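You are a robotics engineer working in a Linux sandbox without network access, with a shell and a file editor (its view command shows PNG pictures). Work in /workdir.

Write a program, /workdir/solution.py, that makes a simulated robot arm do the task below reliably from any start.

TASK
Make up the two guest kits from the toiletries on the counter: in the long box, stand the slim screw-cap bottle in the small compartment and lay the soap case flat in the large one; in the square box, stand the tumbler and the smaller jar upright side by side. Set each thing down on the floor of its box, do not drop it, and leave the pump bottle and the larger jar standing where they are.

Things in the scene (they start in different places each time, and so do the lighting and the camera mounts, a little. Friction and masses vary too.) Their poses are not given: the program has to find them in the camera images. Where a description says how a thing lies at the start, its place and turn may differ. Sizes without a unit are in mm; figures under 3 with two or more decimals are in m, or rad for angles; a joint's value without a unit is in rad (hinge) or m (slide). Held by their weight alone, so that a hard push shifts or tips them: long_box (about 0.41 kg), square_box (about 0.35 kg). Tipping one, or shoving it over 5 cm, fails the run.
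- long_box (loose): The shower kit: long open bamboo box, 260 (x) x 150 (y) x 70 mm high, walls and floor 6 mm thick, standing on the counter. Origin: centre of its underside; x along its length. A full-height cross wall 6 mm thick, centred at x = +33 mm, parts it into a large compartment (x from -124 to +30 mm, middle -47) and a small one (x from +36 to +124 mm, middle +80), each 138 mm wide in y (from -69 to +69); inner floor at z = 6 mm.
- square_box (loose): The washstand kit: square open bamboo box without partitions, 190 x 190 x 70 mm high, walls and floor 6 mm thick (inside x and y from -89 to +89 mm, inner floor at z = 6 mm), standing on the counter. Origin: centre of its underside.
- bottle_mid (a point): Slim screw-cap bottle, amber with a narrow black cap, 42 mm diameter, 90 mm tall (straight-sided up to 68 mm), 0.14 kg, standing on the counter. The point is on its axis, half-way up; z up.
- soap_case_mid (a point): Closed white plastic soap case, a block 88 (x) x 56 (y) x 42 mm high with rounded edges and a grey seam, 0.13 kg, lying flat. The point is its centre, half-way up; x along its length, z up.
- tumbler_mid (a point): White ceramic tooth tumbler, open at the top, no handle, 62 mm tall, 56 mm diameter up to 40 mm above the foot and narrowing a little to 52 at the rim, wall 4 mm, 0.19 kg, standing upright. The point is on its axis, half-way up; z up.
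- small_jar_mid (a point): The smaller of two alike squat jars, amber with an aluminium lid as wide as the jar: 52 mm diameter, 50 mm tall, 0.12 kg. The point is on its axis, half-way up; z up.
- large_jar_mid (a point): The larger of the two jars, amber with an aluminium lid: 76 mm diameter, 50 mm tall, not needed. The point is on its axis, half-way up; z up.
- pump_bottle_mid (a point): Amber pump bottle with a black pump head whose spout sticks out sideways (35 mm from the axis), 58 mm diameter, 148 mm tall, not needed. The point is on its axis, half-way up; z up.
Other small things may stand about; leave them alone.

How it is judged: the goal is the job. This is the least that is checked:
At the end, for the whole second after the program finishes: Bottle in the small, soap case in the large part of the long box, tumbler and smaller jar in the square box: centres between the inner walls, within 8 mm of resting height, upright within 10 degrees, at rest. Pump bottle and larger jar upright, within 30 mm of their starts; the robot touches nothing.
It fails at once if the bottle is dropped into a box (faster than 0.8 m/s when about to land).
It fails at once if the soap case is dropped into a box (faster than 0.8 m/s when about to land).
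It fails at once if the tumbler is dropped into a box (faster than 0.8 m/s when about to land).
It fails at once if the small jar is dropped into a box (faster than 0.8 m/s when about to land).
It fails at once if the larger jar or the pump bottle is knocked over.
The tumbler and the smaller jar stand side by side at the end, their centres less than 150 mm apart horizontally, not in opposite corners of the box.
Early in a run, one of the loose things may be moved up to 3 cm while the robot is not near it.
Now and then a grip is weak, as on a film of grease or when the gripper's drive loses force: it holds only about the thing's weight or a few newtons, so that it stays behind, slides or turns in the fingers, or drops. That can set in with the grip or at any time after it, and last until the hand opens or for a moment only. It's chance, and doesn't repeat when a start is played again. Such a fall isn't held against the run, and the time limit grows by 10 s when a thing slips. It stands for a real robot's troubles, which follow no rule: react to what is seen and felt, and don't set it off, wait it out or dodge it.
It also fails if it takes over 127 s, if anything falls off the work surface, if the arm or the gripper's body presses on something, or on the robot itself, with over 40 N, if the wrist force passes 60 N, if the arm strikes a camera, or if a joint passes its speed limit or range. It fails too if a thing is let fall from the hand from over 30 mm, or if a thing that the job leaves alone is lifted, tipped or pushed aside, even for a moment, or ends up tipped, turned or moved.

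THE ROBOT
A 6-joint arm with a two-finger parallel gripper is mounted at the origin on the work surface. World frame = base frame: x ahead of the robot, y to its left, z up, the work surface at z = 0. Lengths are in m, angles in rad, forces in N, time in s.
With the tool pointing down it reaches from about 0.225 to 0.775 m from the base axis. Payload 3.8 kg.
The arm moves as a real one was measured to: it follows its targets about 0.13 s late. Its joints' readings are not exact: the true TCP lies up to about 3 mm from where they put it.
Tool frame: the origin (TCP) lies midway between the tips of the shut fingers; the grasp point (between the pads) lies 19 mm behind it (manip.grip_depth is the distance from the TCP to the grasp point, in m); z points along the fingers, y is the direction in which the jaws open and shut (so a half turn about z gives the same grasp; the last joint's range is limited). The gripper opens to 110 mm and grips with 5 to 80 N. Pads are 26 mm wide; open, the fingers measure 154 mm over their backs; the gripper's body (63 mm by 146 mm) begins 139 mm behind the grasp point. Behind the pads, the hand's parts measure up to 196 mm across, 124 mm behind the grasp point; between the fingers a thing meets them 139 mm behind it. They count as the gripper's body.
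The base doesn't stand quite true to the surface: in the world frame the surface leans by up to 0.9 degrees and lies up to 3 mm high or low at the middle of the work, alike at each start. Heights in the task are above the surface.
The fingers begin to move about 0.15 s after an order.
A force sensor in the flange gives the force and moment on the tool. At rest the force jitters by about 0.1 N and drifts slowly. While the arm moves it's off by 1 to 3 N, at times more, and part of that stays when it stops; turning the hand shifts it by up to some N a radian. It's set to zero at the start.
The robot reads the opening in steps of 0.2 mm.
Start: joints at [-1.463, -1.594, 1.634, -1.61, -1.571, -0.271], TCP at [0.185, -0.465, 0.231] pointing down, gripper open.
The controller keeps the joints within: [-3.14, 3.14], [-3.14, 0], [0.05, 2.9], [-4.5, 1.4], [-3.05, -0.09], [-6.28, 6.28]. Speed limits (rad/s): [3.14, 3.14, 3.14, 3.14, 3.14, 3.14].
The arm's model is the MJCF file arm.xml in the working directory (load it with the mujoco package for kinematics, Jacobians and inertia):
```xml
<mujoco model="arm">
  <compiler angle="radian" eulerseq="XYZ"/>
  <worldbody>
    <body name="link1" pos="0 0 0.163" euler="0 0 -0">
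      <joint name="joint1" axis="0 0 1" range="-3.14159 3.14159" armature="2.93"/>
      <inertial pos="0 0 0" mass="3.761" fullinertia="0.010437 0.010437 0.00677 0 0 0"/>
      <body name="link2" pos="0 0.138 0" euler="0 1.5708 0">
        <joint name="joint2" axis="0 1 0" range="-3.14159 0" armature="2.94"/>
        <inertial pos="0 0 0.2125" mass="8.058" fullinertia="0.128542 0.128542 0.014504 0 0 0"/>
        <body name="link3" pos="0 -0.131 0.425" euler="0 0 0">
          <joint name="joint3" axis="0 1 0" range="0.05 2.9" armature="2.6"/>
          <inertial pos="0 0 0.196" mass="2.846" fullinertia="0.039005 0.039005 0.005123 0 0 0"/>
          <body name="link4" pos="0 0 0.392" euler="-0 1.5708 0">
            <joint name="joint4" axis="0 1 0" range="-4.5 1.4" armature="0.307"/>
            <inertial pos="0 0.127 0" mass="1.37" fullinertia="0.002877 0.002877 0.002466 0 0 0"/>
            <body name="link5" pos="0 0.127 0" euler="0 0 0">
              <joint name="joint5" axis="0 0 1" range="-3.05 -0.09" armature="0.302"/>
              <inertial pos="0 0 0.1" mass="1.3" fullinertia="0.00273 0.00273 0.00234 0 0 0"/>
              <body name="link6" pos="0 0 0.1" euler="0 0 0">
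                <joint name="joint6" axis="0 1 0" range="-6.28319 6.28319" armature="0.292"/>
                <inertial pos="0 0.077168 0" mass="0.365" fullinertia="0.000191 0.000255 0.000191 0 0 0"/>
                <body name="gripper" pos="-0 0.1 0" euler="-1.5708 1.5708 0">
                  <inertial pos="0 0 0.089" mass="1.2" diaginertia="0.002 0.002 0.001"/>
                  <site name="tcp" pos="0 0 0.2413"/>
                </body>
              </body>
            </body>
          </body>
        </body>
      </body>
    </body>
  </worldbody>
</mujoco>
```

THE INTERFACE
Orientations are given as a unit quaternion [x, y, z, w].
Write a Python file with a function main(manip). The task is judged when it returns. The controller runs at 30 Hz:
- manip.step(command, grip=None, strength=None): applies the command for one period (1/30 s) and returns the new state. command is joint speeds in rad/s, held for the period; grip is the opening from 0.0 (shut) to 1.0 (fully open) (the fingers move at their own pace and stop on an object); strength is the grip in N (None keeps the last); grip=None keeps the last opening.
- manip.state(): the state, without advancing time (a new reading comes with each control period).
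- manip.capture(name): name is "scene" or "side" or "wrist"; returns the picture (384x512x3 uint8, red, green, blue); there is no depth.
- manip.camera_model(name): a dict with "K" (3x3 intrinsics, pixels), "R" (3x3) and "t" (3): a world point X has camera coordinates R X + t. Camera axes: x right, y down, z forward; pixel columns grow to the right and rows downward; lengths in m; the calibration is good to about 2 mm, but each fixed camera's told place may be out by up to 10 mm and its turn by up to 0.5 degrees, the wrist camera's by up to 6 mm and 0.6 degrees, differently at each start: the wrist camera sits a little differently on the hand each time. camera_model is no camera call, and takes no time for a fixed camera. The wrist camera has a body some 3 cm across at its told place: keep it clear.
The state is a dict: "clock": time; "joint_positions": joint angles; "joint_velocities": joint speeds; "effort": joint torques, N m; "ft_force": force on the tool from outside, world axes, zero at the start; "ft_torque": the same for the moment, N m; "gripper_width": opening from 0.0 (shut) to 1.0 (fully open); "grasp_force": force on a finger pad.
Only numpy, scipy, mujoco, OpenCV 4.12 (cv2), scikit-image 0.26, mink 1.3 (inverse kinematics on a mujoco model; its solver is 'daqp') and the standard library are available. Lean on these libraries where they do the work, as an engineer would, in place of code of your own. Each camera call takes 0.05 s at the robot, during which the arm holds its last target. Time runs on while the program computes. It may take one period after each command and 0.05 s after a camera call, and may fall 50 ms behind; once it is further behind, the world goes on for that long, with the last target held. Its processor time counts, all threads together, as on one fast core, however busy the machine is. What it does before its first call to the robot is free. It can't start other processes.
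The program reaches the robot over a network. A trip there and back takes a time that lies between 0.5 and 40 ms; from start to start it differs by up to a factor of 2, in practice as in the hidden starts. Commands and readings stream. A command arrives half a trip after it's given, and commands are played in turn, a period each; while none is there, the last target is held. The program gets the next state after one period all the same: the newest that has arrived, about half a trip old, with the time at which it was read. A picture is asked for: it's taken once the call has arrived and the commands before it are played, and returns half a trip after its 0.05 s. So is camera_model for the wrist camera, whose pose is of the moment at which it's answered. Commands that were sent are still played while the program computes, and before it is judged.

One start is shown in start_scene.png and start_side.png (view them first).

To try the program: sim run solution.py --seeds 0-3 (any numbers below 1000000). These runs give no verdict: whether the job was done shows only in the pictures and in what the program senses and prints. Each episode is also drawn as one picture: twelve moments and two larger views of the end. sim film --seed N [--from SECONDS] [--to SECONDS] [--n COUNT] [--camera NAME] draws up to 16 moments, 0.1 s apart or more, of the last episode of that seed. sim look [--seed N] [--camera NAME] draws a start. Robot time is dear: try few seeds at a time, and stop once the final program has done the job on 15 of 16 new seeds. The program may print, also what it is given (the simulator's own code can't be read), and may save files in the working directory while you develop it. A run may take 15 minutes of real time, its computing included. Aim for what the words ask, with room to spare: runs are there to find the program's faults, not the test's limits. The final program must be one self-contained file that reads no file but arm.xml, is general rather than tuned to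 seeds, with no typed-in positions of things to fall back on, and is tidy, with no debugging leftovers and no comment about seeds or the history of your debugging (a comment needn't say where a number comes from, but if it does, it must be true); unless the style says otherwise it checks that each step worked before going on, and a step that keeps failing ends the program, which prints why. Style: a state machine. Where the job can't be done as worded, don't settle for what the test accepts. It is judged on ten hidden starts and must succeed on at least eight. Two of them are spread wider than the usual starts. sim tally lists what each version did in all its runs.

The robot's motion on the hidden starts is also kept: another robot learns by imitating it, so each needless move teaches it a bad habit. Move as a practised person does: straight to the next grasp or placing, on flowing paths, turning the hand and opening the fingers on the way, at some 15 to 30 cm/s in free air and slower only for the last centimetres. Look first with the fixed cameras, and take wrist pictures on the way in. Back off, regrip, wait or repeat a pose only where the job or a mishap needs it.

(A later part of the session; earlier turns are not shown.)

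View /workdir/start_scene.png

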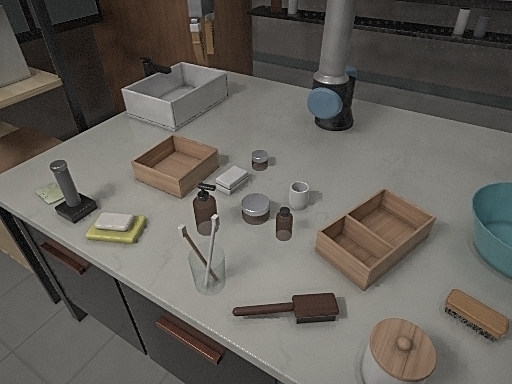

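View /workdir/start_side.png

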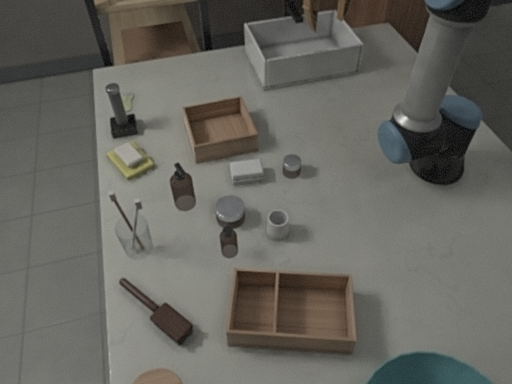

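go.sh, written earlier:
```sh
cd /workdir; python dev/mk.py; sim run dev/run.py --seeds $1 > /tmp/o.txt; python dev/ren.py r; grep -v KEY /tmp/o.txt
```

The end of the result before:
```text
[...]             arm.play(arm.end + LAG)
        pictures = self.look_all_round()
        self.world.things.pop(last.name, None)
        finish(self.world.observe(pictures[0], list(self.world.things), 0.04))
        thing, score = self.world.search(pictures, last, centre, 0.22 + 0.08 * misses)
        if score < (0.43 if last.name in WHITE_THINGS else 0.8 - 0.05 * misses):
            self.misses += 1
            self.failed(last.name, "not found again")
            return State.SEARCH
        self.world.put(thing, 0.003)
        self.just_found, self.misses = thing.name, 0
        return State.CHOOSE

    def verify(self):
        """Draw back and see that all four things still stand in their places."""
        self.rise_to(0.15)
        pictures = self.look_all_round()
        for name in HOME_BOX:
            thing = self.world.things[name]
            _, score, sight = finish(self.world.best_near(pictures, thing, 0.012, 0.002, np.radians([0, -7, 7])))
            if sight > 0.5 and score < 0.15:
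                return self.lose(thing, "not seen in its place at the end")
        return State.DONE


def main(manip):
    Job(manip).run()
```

```bash
cd /workdir; wc -l solution.py; sed -n 1,620p solution.py
```

```bash
cd /workdir; sed -n 620,1180p solution.py
```

```bash
cd /workdir; sed -n 1180,1740p solution.py; cat dev/ed.py; cat dev/go.sh
```

```text
1758 solution.py
"""Make up two guest kits: find the things, then pick and place them one by one.

The things are found by matching their known shapes in the two fixed cameras. Wrist pictures taken
on the way refine their poses, and those of the cameras, in one Kalman filter. A state machine
(class Job) does the work and checks each step. Long computations are generators, so that they can
be spread over control periods while the arm moves.
"""
import time
from collections import Counter, deque
from copy import copy
from dataclasses import dataclass, field, replace
from enum import Enum, auto

import cv2
import mujoco
import numpy as np

cv2.setNumThreads(1)
DT = 1 / 30
UP = np.array([0.0, 0.0, 1.0])


def rot_z(angle):
    c, s = np.cos(angle), np.sin(angle)
    return np.array([[c, -s, 0.0], [s, c, 0.0], [0.0, 0.0, 1.0]])


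def rot_y(angle):
    c, s = np.cos(angle), np.sin(angle)
    return np.array([[c, 0.0, s], [0.0, 1.0, 0.0], [-s, 0.0, c]])


def rot(vector):
    return cv2.Rodrigues(np.asarray(vector, float))[0]


def rotation_vector(matrix):
    """The axis times the angle of a small rotation."""
    return np.array([matrix[2, 1] - matrix[1, 2], matrix[0, 2] - matrix[2, 0], matrix[1, 0] - matrix[0, 1]]) / 2


def wrap(angle, period=2 * np.pi):
    return (angle + period / 2) % period - period / 2


def ramp(x, zero, one):
    return np.clip((x - zero) / (one - zero), 0, 1)


def finish(task):
    """Run a generator to its end and return its result."""
    while True:
        try:
            next(task)
        except StopIteration as end:
            return end.value


# ---------------------------------------------------------------------------------------- shapes
# A shape's origin is its centre. Seen from an eye, it gives rows of (point, tangent, outward
# direction, cue) for its edges and rows of (point, colour) for its surface.

# Edge cues: how the inside differs from the outside. SOFT is a darker inside too blurred to measure.
ANY, DARKER, LIGHTER, WARMER, SOFT = range(5)
WOOD, NOT_WOOD, AMBER, BLACK, PALE, WHITE, SHADED, IN_WOOD = range(8)


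def edge_rows(points, tangent, outward, cue):
    rows = np.empty((len(points), 10))
    rows[:, :3], rows[:, 3:6], rows[:, 6:9], rows[:, 9] = points, tangent, outward, cue
    return rows


def segment(a, b, outward, cue, spacing):
    a, b = np.asarray(a, float), np.asarray(b, float)
    count = max(1, round(np.linalg.norm(b - a) / spacing))
    return edge_rows(a + np.outer((np.arange(count) + 0.5) / count, b - a), b - a, outward, cue)


def patch_rows(points, colour):
    return np.c_[points, np.full(len(points), colour)]


class Round:
    """A body of revolution. Sizes in mm, heights from the foot."""

    def __init__(self, height, solids, rings, flanks, bands, top):
        def scaled(rows, heights, lengths):
            return [[(v - height / 2) / 1e3 if i < heights else v / 1e3 if i < heights + lengths else v
                     for i, v in enumerate(row)] for row in rows]
        self.solids = scaled(solids, 2, 1)      # from, to, radius
        self.flanks = scaled(flanks, 2, 2)      # from, to, radius at each, cue
        self.bands = scaled(bands, 2, 1)        # from, to, radius, colour
        self.top = top
        radius = max(solid[2] for solid in self.solids)
        self.half = np.array([radius, radius, height / 2e3])
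        self.period = 0.0
        circles = []
        for z, r, cue in scaled(rings, 1, 1):
            angle = np.linspace(0, 2 * np.pi, max(8, int(r * 900)), endpoint=False)
            out = np.c_[np.cos(angle), np.sin(angle), 0 * angle]
            circles.append(edge_rows(out * r + z * UP, np.cross(UP, out), out, cue))
        self.rings = np.vstack(circles)

    def extent(self, direction):
        return abs(direction[2]) * self.half[2] + np.hypot(direction[0], direction[1]) * self.half[0]

    def geoms(self):
        return [("cylinder", (0, 0, (a + b) / 2), (r, (b - a) / 2)) for a, b, r in self.solids]

    def edges(self, eye, up):
        bearing, far = np.arctan2(eye[1], eye[0]), np.hypot(eye[0], eye[1])
        rings = self.rings.copy()
        if up[2] < 0.9:         # toppled: the foot has no shadow about it, and the ends bound the outline
            foot = rings[:, 9] == SOFT
            rings[foot, :2], rings[foot, 9] = rings[foot, 6:8] * self.half[0], LIGHTER
            end = np.sign(rings[:, 2]) * (np.abs(rings[:, 2]) > self.half[2] - 1e-4)
            rings[:, 8] = end * (end * eye[2] < self.half[2])
        rows = [rings]
        for a, b, ra, rb, cue in self.flanks:
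            for side in (-1, 1) if far > 2 * ra else ():
                out = rot_z(bearing + side * np.arccos(ra / far))[:, 0]
                rows.append(segment(out * ra + a * UP, out * rb + b * UP, out, cue, 0.008))
        return np.vstack(rows)

    def patches(self, eye, up):
        bearing = np.arctan2(eye[1], eye[0])
        outs = [rot_z(bearing + turn)[:, 0] for turn in (-0.6, 0, 0.6)]
        rows = [np.empty((0, 4))]
        if np.hypot(eye[0], eye[1]) > 0.35 * abs(eye[2]):
            rows += [patch_rows([out * r + z * UP for out in outs for z in np.linspace(a, b, 3)], colour)
                     for a, b, r, colour in self.bands]
        if self.top is not None and eye[2] > 0.25 * np.linalg.norm(eye):
            r = self.solids[-1][2] * 0.55
            spots = np.array([rot_z(turn)[:, 0] * r for turn in np.arange(6) * np.pi / 3])
            rows.append(patch_rows(spots + self.half * UP, self.top))
        return np.vstack(rows)


class Block:
    """A block; the base of the soap case and of the boxes."""

    def __init__(self, size, period):
        self.half = np.array(size) / 2e3
        self.period = period

    def extent(self, direction):
        return np.abs(direction) @ self.half

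    def borders(self, eye, half):
        """Each edge's ends, the way out of the block and how many of its two faces the eye sees."""
        axes = np.eye(3)
        for along, i, j in ((0, 1, 2), (1, 2, 0), (2, 0, 1)):
            for si in (-1, 1):
                for sj in (-1, 1):
                    out = si * axes[i] + sj * axes[j]
                    seen = int(si * eye[i] > half[i]) + int(sj * eye[j] > half[j])
                    reach = axes[along] * (half[along] - 0.004)
                    yield out * half - reach, out * half + reach, out, seen


class SoapCase(Block):
    ROUNDING = 0.0005   # how far the rounded edges lie inside the sharp block's
    SEAM = 0.005        # the seam's height over the centre

    def geoms(self):
        return [("box", (0, 0, 0), self.half - self.ROUNDING)]

    def edges(self, eye, up):
        rows = []
        for a, b, out, seen in self.borders(eye, self.half - self.ROUNDING):
            level = round(out @ up)
            if seen and level > 0:                  # the top is the lightest face
                rows.append(segment(a, b, out - up, LIGHTER, 0.007))
            elif seen and level < 0:                # the foot is a dark line
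                rows.append(segment(a + 0.003 * (out + up), b + 0.003 * (out + up), out, SOFT, 0.012))
            elif seen == 1:
                rows.append(segment(a, b, out, ANY, 0.012))
        for axis in (0, 1):                         # the seam is a dark line on the sides seen squarely
            if abs(eye[axis]) > 0.25 * np.linalg.norm(eye):
                middle, reach = self.SEAM * UP, np.zeros(3)
                middle[axis], reach[1 - axis] = np.sign(eye[axis]) * self.half[axis], self.half[1 - axis] - 0.005
                rows += [segment(middle - reach + 0.0025 * out, middle + reach + 0.0025 * out, out, DARKER, 0.016)
                         for out in (UP, -UP)]
        return np.vstack(rows)

    def patches(self, eye, up):
        spots = np.array([(i, j) for i in (-0.7, 0, 0.7) for j in (-0.6, 0, 0.6)])
        return np.vstack([patch_rows(np.insert(spots, axis, np.sign(eye[axis]), axis=1) * self.half,
                                     WHITE if abs(up[axis]) > 0.5 else PALE)
                          for axis in range(3) if abs(eye[axis]) > 0.25 * np.linalg.norm(eye)])


class Box(Block):
    WALL = 0.006

    def __init__(self, size, period, cross_wall=None):
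        super().__init__(size, period)
        self.cross_wall = cross_wall

    def geoms(self):
        (x, y, z), w = self.half, self.WALL / 2
        walls = [(side * (x - w), 0, w, y) for side in (-1, 1)] + [(0, side * (y - w), x, w) for side in (-1, 1)]
        if self.cross_wall:
            walls.append((self.cross_wall, 0, w, y))
        return [("box", (0, 0, w - z), (x, y, w))] + [("box", (a, b, 0), (c, d, z)) for a, b, c, d in walls]

    def edges(self, eye, up):
        return np.vstack([segment(a, b, out, WARMER, 0.014)
                          for a, b, out, seen in self.borders(eye, self.half) if seen == 1])

    def patches(self, eye, up):
        outline = self.edges(eye, up)[::2]
        sight = outline[:, :3] - eye
        across = np.cross(sight, outline[:, 3:6])
        across *= (np.sign((across * outline[:, 6:9]).sum(1)) / np.linalg.norm(across, axis=1))[:, None]
        return np.vstack([patch_rows(outline[:, :3] - 0.011 * across, WOOD),
                          patch_rows(outline[:, :3] + 0.011 * across, NOT_WOOD)])


def jar(radius):
    return Round(50, [(0, 50, radius)], [(0, radius - 1, DARKER), (36, radius, ANY), (50, radius - 0.5, ANY)],
                 [(4, 34, radius, radius, DARKER)], [(8, 26, radius, AMBER)], PALE)


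SHAPES = {
    "long box": Box((260, 150, 70), np.pi, cross_wall=0.033),
    "square box": Box((190, 190, 70), np.pi / 2),
    "pump bottle": Round(148, [(0, 104, 29), (104, 140, 13)], [(0, 28, DARKER), (122, 12, DARKER)],
                         [(4, 92, 29, 29, DARKER), (95, 108, 29, 16, DARKER)],
                         [(25, 55, 29, AMBER), (65, 95, 29, AMBER), (112, 120, 13, BLACK)], None),
    "large jar": jar(38),
    "bottle": Round(90, [(0, 72, 21), (72, 90, 11)], [(0, 20, DARKER), (90, 11, DARKER)],
                    [(4, 66, 21, 21, DARKER)], [(20, 64, 21, AMBER)], BLACK),
    "small jar": jar(26),
    "tumbler": Round(62, [(0, 44, 28), (44, 62, 26)], [(0, 29, SOFT), (62, 26, LIGHTER), (62, 21.7, DARKER)],
                     [(4, 40, 28, 28, ANY), (40, 60, 28, 26, ANY)], [(12, 48, 28, PALE)], SHADED),
    "soap case": SoapCase((88, 56, 42), np.pi),
}
BOXES = ("long box", "square box")
AMBER_THINGS = ("pump bottle", "large jar", "bottle", "small jar")
WHITE_THINGS = ("tumbler", "soap case")


@dataclass
class Thing:
    """A shape at rest: its place, how it lies (tilt) and the height of what it lies on (floor)."""
    name: str
    x: float
    y: float
    yaw: float = 0.0
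    tilt: np.ndarray = field(default_factory=lambda: np.eye(3))
    floor: float = 0.0

    @property
    def shape(self):
        return SHAPES[self.name]

    @property
    def xy(self):
        return np.array([self.x, self.y])

    @property
    def rotation(self):
        return rot_z(self.yaw) @ self.tilt

    @property
    def rise(self):
        """Height of the centre over what the thing lies on."""
        return self.shape.extent(self.tilt[2])

    @property
    def period(self):
        """The turn after which the thing looks the same; 0 if it always does."""
        return self.shape.period if abs(self.tilt[2, 2]) > 0.99 else 2 * np.pi

    @property
    def upright(self):
        return self.tilt[2, 2] > 0.99

    def covers(self, places, margin):
        """Which of the places lie within margin of the thing's footprint."""
        if not self.period:
            return np.hypot(*(places - self.xy).T) < self.shape.half[0] + margin
        half = np.array([self.shape.extent(axis) for axis in self.tilt[:2]])
        return (np.abs((places - self.xy) @ rot_z(self.yaw)[:2, :2]) < half + margin).all(-1)


# ------------------------------------------------------------------------------ hand and geometry

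MAX_OPENING = 0.110
PAD = 0.013                     # half the width of a finger
FINGER = ((0.0, 0.002), (0.025, 0.016), (0.055, 0.029), (0.080, 0.038), (0.112, 0.039))  # depth, thickness


def finger_edges(opening):
    """The outline of the fingers' inner faces, in the tool frame."""
    rows = []
    for side in (-1, 1):
        y = side * opening / 2
        rows += [segment((-PAD, y, 0), (PAD, y, 0), (0, -side, 1), WARMER, 0.004),
                 segment((PAD, y, -0.004), (PAD, y, -0.1), (1, -side, 0), WARMER, 0.008)]
    return np.vstack(rows)


class Geometry:
    """The things and the hand as a MuJoCo scene, for lines of sight and for distances."""

    HAND = ["left", "right", "palm", "wrist"]

    def __init__(self, camera_place):
        spec = mujoco.MjSpec()
        self.prisms = []

        def prism(body, name, half_x, outline):
            vertices = [(x, y, z) for x in (-half_x, half_x) for y, z in outline]
            spec.add_mesh(name=name, uservert=np.ravel(vertices))
            body.add_geom(type=mujoco.mjtGeom.mjGEOM_MESH, meshname=name)
            self.prisms.append((body.name, np.array(vertices)))

        for name, shape in SHAPES.items():
            body = spec.worldbody.add_body(name=name, mocap=True)
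            for kind, pos, size in shape.geoms():
                kind = mujoco.mjtGeom.mjGEOM_BOX if kind == "box" else mujoco.mjtGeom.mjGEOM_CYLINDER
                body.add_geom(type=kind, pos=pos, size=np.resize(size, 3))
        # The pump's spout may point any way: it is a disc that counts for distances only.
        spec.body("pump bottle").add_geom(type=mujoco.mjtGeom.mjGEOM_CYLINDER, pos=(0, 0, 0.067),
                                          size=(0.037, 0.007, 0), group=1)
        for name, side in (("left", 1), ("right", -1)):
            body = spec.worldbody.add_body(name=name, mocap=True)
            prism(body, name, PAD, [(0, 0), (0, -0.112)] + [(side * t, -d) for d, t in FINGER])
            prism(body, name + " slide", 0.017, [(side * y, z) for y in (0, 0.043) for z in (-0.112, -0.16)])
        body = spec.worldbody.add_body(name="palm", mocap=True)
        prism(body, "palm", 0.032, [(y, z) for y in (-0.073, 0.073) for z in (-0.158, -0.24)])
        body.add_geom(type=mujoco.mjtGeom.mjGEOM_SPHERE, pos=camera_place, size=(0.025, 0, 0), group=1)
        body = spec.worldbody.add_body(name="wrist", mocap=True)
        body.add_geom(type=mujoco.mjtGeom.mjGEOM_CYLINDER, pos=(0, 0, -0.34), size=(0.05, 0.1, 0), group=2)
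        self.model = spec.compile()
        self.data = mujoco.MjData(self.model)
        self.index = {self.model.body(i).name: i - 1 for i in range(1, self.model.nbody)}
        self.geoms = {name: np.flatnonzero(self.model.geom_bodyid == i + 1) for name, i in self.index.items()}
        for name in BOXES:      # a box's floor is there to be touched, so distances are to its walls
            self.geoms[name] = self.geoms[name][1:]

    def arrange(self, poses, hand=None):
        """Put the things at poses {name: (position, rotation)} and the hand at (position, rotation,
        opening). Whatever isn't named goes far away."""
        poses = dict(poses)
        if hand:
            p, rotation, opening = hand
            offset = rotation[:, 1] * opening / 2
            poses.update(palm=(p, rotation), wrist=(p, rotation), left=(p + offset, rotation),
                         right=(p - offset, rotation))
        self.data.mocap_pos[:] = -9 * UP
        for name, (p, rotation) in poses.items():
            self.data.mocap_pos[self.index[name]] = p
            mujoco.mju_mat2Quat(self.data.mocap_quat[self.index[name]], np.ravel(rotation))
        mujoco.mj_kinematics(self.model, self.data)

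    def hand_corners(self, hand):
        """The corners of each convex part of the hand."""
        self.arrange({}, hand)
        return [corners @ hand[1].T + self.data.mocap_pos[self.index[body]] for body, corners in self.prisms]

    def visible(self, eye, points, from_wrist):
        rays = points - eye
        lengths = np.linalg.norm(rays, axis=1)
        hit, distance = np.empty(len(rays), np.int32), np.empty(len(rays))
        groups = np.array([1, 0, not from_wrist, 0, 0, 0], np.uint8)
        mujoco.mj_multiRay(self.model, self.data, eye, np.ravel(rays / lengths[:, None]), groups, True, -1,
                           hit, distance, None, len(rays), 3.0)
        return (hit < 0) | (distance > lengths - 0.005)

    def gap(self, movers, others, enough):
        """The least distance between two lists of bodies, if it is under enough."""
        if not others:
            return enough
        a, b = (np.concatenate([self.geoms[name] for name in names]) for names in (movers, others))
        centres, radii = self.data.geom_xpos, self.model.geom_rbound
        bound = np.linalg.norm(centres[a, None] - centres[b], axis=2) - radii[a, None] - radii[b]
        return min([enough] + [mujoco.mj_geomDistance(self.model, self.data, a[i], b[j], enough, None)
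                               for i, j in zip(*np.nonzero(bound < enough))])


# -------------------------------------------------------------------------------------- pictures

BINS = 16                                       # edge directions told apart
EDGE_MAP, DARKER_MAP, COLOUR_MAP = 0, BINS // 2, BINS // 2 + BINS


class Picture:
    """One picture, the camera's told pose, and the maps on which shapes are matched."""

    def __init__(self, camera, image, model, hand=None, load=(), twist=np.zeros(6)):
        self.camera, self.image = camera, image
        self.hand, self.load = hand, dict(load)     # as Geometry.arrange takes them
        self.twist = twist                          # the camera's velocity
        self.K, self.R, self.t = (np.asarray(model[key], float) for key in "KRt")
        self.shrink = 2 if camera == "wrist" else 1

    def prepare(self):
        rgb = cv2.GaussianBlur(self.image.astype(np.float32), (0, 0), 0.7)
        middle = rgb[100:300:4, 130:380:4].reshape(-1, 3)
        tint = np.ptp(middle, axis=1) / (middle.mean(1) + 1)
        rgb /= np.median(middle[tint <= np.percentile(tint, 40)], axis=0)       # the counter becomes white
        grey = cv2.transform(rgb, np.full((1, 3), 1 / 3))
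        self.planes = cv2.merge([grey, rgb[..., 0] - rgb[..., 2], rgb[..., 1] - grey])     # light, warmth, green
        yield
        if self.shrink > 1:
            rgb, grey = (cv2.resize(a, None, fx=1 / self.shrink, fy=1 / self.shrink, interpolation=cv2.INTER_AREA)
                         for a in (rgb, grey))
        red, yellow = ((rgb[..., i] - rgb[..., i + 1]) / (grey + 0.05) for i in (0, 1))
        around = cv2.blur(cv2.morphologyEx(grey, cv2.MORPH_CLOSE, np.ones((41, 41), np.uint8)), (15, 15))
        shade = grey / (around + 0.02)
        light = grey * 128 / (cv2.medianBlur(cv2.convertScaleAbs(grey, alpha=128), 51) + np.float32(1))
        wood = ramp(yellow - 0.3 * red, 0.015, 0.05) * ramp(red, 0.02, 0.06)
        amber = ramp(shade, 0.85, 0.65) * ramp(red, -0.01, 0.05) * ramp(yellow - 0.5 * red, 0.08, 0.02)
        coloured = ramp(np.maximum(np.abs(red), np.abs(yellow)), 0.06, 0.14)
        colours = [wood - 0.5, 0.5 - wood, amber - 0.5, ramp(shade, 0.7, 0.45) - 0.5,
                   -np.maximum(coloured, ramp(shade, 0.5, 0.35)),
                   0.6 * ramp(light, 0.92, 1.08) - 0.3 - coloured, 0.8 * ramp(light, 0.95, 0.75) - 0.4 - coloured,
                   0.2 - 0.6 * ramp(red + yellow, 0.2, 0.45)]
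        yield
        (gx, gy), *tints = ([cv2.Sobel(plane, -1, i, 1 - i, scale=gain / 8) for i in (1, 0)]
                            for plane, gain in ((np.log(grey + 0.1), 1), (red, 2), (yellow, 2)))
        xx, xy, yy = (sum(g[i] * g[j] for g in [(gx, gy)] + tints) for i, j in ((0, 0), (0, 1), (1, 1)))
        # Each edge is scaled by the strongest next to it, so that faint ones count and all stay thin.
        scale, grey_scale = (0.5 * (energy + cv2.dilate(energy, None)) + 0.015 ** 2 for energy in (xx + yy, gx * gx + gy * gy))
        root = np.sqrt(grey_scale)
        parts = np.array([cv2.GaussianBlur(a, (0, 0), 0.6)
                          for a in ((xx - yy) / scale, 2 * xy / scale, gx / root, gy / root)])
        yield
        angle = np.arange(BINS, dtype=np.float32) * np.float32(2 * np.pi / BINS)
        self.maps = np.empty((COLOUR_MAP + len(colours),) + grey.shape, np.float32)
        self.maps[:DARKER_MAP] = np.tensordot(np.c_[np.cos(2 * angle), np.sin(2 * angle)][:DARKER_MAP], parts[:2], 1)
        self.maps[DARKER_MAP:COLOUR_MAP] = np.tensordot(np.c_[np.cos(angle), np.sin(angle)], parts[2:], 1)
        np.maximum(self.maps[:COLOUR_MAP], -0.3, out=self.maps[:COLOUR_MAP])
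        self.maps[COLOUR_MAP:] = colours
        self.maps[:, [0, -1], :] = self.maps[:, :, [0, -1]] = 0
        yield
        return self

    def find_edges(self, pixels, normals, cues, reach):
        """Where along each normal the edge lies, in pixels, and how far to trust that."""
        steps = np.arange(-reach - 1, reach + 1.1, 0.5)
        spots = (pixels[:, None] + steps[:, None] * normals[:, None]).astype(np.float32)
        profile = cv2.remap(self.planes, spots[..., 0], spots[..., 1], cv2.INTER_LINEAR, None, cv2.BORDER_REPLICATE)
        light, warmth, green = np.moveaxis(profile[:, 2:] - profile[:, :-2], 2, 0)
        steps, cues, tint = steps[1:-1], cues[:, None], np.hypot(warmth, 2 * green)
        strength = np.select([cues == DARKER, cues == LIGHTER, cues == WARMER],
                             [light, np.hypot(np.minimum(light, 0), tint), -1.5 * warmth], np.hypot(light, tint))
        inner = strength[:, 1:-1]
        peaks = np.where((inner >= strength[:, :-2]) & (inner >= strength[:, 2:]), inner, 0)
        best = np.argmax(peaks * np.exp(-(steps[1:-1] / reach) ** 2), axis=1)
        a, b, c = (strength[np.arange(len(best)), best + k] for k in range(3))
        offset = steps[best + 1] + np.clip(0.25 * (c - a) / (2 * b - a - c + 1e-6), -0.5, 0.5)
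        return offset, ramp(peaks[np.arange(len(best)), best], 0.008, 0.04)


class Eye:
    """A picture's camera at its estimated pose."""

    def __init__(self, picture, correction):
        turn = rot(correction[:3])
        self.K, self.R, self.t = picture.K, turn @ picture.R, turn @ picture.t + correction[3:]
        self.position = -self.R.T @ self.t

    def project(self, points):
        h = (points @ self.R.T + self.t) @ self.K.T
        return h[:, :2] / np.maximum(h[:, 2:], 1e-3)

    def normals(self, points, tangents, outward):
        pixels = self.project(points)
        along = self.project(points + 1e-3 * tangents) - pixels
        normals = along[:, ::-1] * (1, -1) / (np.linalg.norm(along, axis=1)[:, None] + 1e-12)
        flip = ((self.project(points + 1e-3 * outward) - pixels) * normals).sum(1) < 0
        return np.where(flip[:, None], -normals, normals)

    def slopes(self, points, normals):
        """Pixels along the normals per change of the camera's correction, and per move of the points."""
        local = points @ self.R.T + self.t
        scaled = normals * self.K[0, 0] / local[:, 2:]
        shift = np.c_[scaled, -(scaled * local[:, :2]).sum(1) / local[:, 2]]
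        return np.c_[np.cross(local, shift), shift], shift @ self.R


# ------------------------------------------------------------------------------------ perception

SEEN = 0.65     # the least score, match and fit together, at which a thing counts as seen


def disc(centre, radius, step):
    line = np.arange(-int(radius / step), int(radius / step) + 1) * step
    grid = np.stack(np.meshgrid(line, line), -1).reshape(-1, 2)
    return centre + grid[np.hypot(*grid.T) <= radius]


@dataclass
class Sighting:
    """Edge points of a thing (of the fingers if name is None) and the pixels where they were seen."""
    name: str
    points: np.ndarray
    pixels: np.ndarray
    normals: np.ndarray
    weights: np.ndarray
    fit: float          # the share of the points that lie on a clear edge
    thing: Thing        # the pose that this picture alone suggests


class World:
    """What is known of the things, the counter's plane and the errors of the cameras' told poses."""

    CAMERA = {"scene": slice(0, 6), "side": slice(6, 12), "wrist": slice(12, 18)}
    SHOT = slice(18, 24)        # the error of one picture's pose
    PLANE = slice(24, 27)       # the counter's height at MIDDLE and its slopes
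    POSE = {name: slice(27 + 3 * i, 30 + 3 * i) for i, name in enumerate(SHAPES)}
    MIDDLE = np.array([0.5, 0.0])

    def __init__(self, camera_place):
        self.geometry = Geometry(camera_place)
        self.things = {}
        self.clutter = np.empty((0, 3))     # points where something unknown may stand
        fixed, wrist = [0.005] * 3 + [0.006] * 3, [0.006] * 3 + [0.0035] * 3
        spread = np.array(2 * fixed + wrist + [1.0] * 6 + [0.002, 0.008, 0.008] + [1.0] * 3 * len(SHAPES))
        self.mean, self.cov = np.zeros(len(spread)), np.diag(spread ** 2)

    def counter(self, xy):
        height, *slopes = self.mean[self.PLANE]
        return height + (xy - self.MIDDLE) @ slopes

    @property
    def between_boxes(self):
        return np.mean([self.things[name].xy for name in BOXES], axis=0)

    def pose(self, thing):
        _, sx, sy = self.mean[self.PLANE]
        lean = np.array([[1, 0, -sx], [0, 1, -sy], [sx, sy, 1]])
        return np.r_[thing.xy, self.counter(thing.xy) + thing.floor + thing.rise], lean @ thing.rotation

    def poses(self, without=()):
        return {name: self.pose(thing) for name, thing in self.things.items() if name not in without}

    def put(self, thing, spread=0.03):
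        """Take a thing to be at this pose, and forget where it was."""
        self.things[thing.name] = thing
        self.restart(self.POSE[thing.name], (thing.x, thing.y, thing.yaw), np.diag([spread, spread, 10 * spread]) ** 2)

    def restart(self, part, mean, cov):
        self.mean[part] = mean
        self.cov[part, :] = self.cov[:, part] = 0
        self.cov[part, part] = cov

    def doubt(self, name):
        """The standard deviation of a thing's place."""
        return np.sqrt(np.diag(self.cov)[self.POSE[name]][:2].max())

    def eye(self, picture, shot=0.0):
        return Eye(picture, self.mean[self.CAMERA[picture.camera]] + shot)

    # Matching shapes

    def in_sight(self, picture, eye, points):
        pixels = eye.project(points)
        framed = ((pixels > 4) & (pixels < np.array(picture.image.shape[1::-1]) - 5)).all(1)
        return framed & self.geometry.visible(eye.position, points, picture.camera == "wrist")

    def outline(self, thing, eye, centre, rotation):
        """The thing's edges that face the eye: rows, points, normals."""
        rows = thing.shape.edges((eye.position - centre) @ rotation, thing.tilt[2])
        points, tangents, outward = (rows[:, k:k + 3] @ rotation.T for k in (0, 3, 6))
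        points = points + centre
        return rows, points, eye.normals(points, tangents, outward), points + 0.0015 * outward

    def mask_hand(self, picture):
        """Make the picture's maps say nothing where the hand is."""
        eye, mask = self.eye(picture), np.zeros(picture.maps.shape[1:], np.uint8)
        for corners in self.geometry.hand_corners(picture.hand):
            pixels = np.clip(eye.project(corners) / picture.shrink, -2e4, 2e4)
            cv2.fillConvexPoly(mask, cv2.convexHull(np.int32(np.rint(pixels))), 1)
        picture.maps *= 1 - cv2.dilate(mask, None)

    def hiders(self, picture, name):
        """Arrange the scene with all that may hide the named thing."""
        others = {**self.poses(), **picture.load}
        others.pop(name, None)
        self.geometry.arrange(others, picture.hand)

    def template(self, picture, thing, pose, hide=True, thin=1):
        """Points of the thing, the maps in which each should score, their weights, the share in sight."""
        eye, (centre, rotation) = self.eye(picture), pose
        rows, points, normals, probes = self.outline(thing, eye, centre, rotation)
        patches = thing.shape.patches((eye.position - centre) @ rotation, thing.tilt[2])
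        cues, colours = rows[:, 9], patches[:, 3].astype(int)
        signed = np.isin(cues, (DARKER, LIGHTER, SOFT))
        if picture.camera == "wrist":       # from above, a white top may differ from the counter in tint only
            signed[::2] &= cues[::2] != LIGHTER
        if thing.name in picture.load:      # anything may lie behind a thing in the hand
            signed[:], colours = False, colours[:0]
        elif thing.floor:                   # in a box, pale things stand out from the wood
            colours[np.isin(colours, (PALE, WHITE, SHADED))] = IN_WOOD
        bins = np.rint(np.arctan2(normals[:, 1], normals[:, 0]) * BINS / (2 * np.pi)).astype(int)
        bins = (bins + (cues == LIGHTER) * BINS // 2) % BINS
        maps = np.r_[np.where(signed, DARKER_MAP + bins, bins % DARKER_MAP), COLOUR_MAP + colours]
        spots = patches[:len(colours), :3] @ rotation.T + centre
        points, probes = np.vstack([points, spots]), np.vstack([probes, spots])
        edge = np.arange(len(points)) < len(rows)
        self.geometry.arrange({thing.name: pose})
        facing = self.geometry.visible(eye.position, probes, picture.camera == "wrist")
        if thing.name in BOXES:
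            facing |= ~edge
        if thing.floor or thing.name in picture.load:
            facing[edge] &= cues != SOFT
        facing &= ~edge | (np.cumsum(facing) % thin == 0)
        weights = np.where(edge, 1 / max(1, (facing & edge).sum()), 1 / max(12, (facing & ~edge).sum()))
        if hide:
            self.hiders(picture, thing.name)
            facing &= self.in_sight(picture, eye, probes)
        return points[facing], maps[facing], weights[facing], weights[facing & edge].sum()

    def score(self, picture, template, moves):
```

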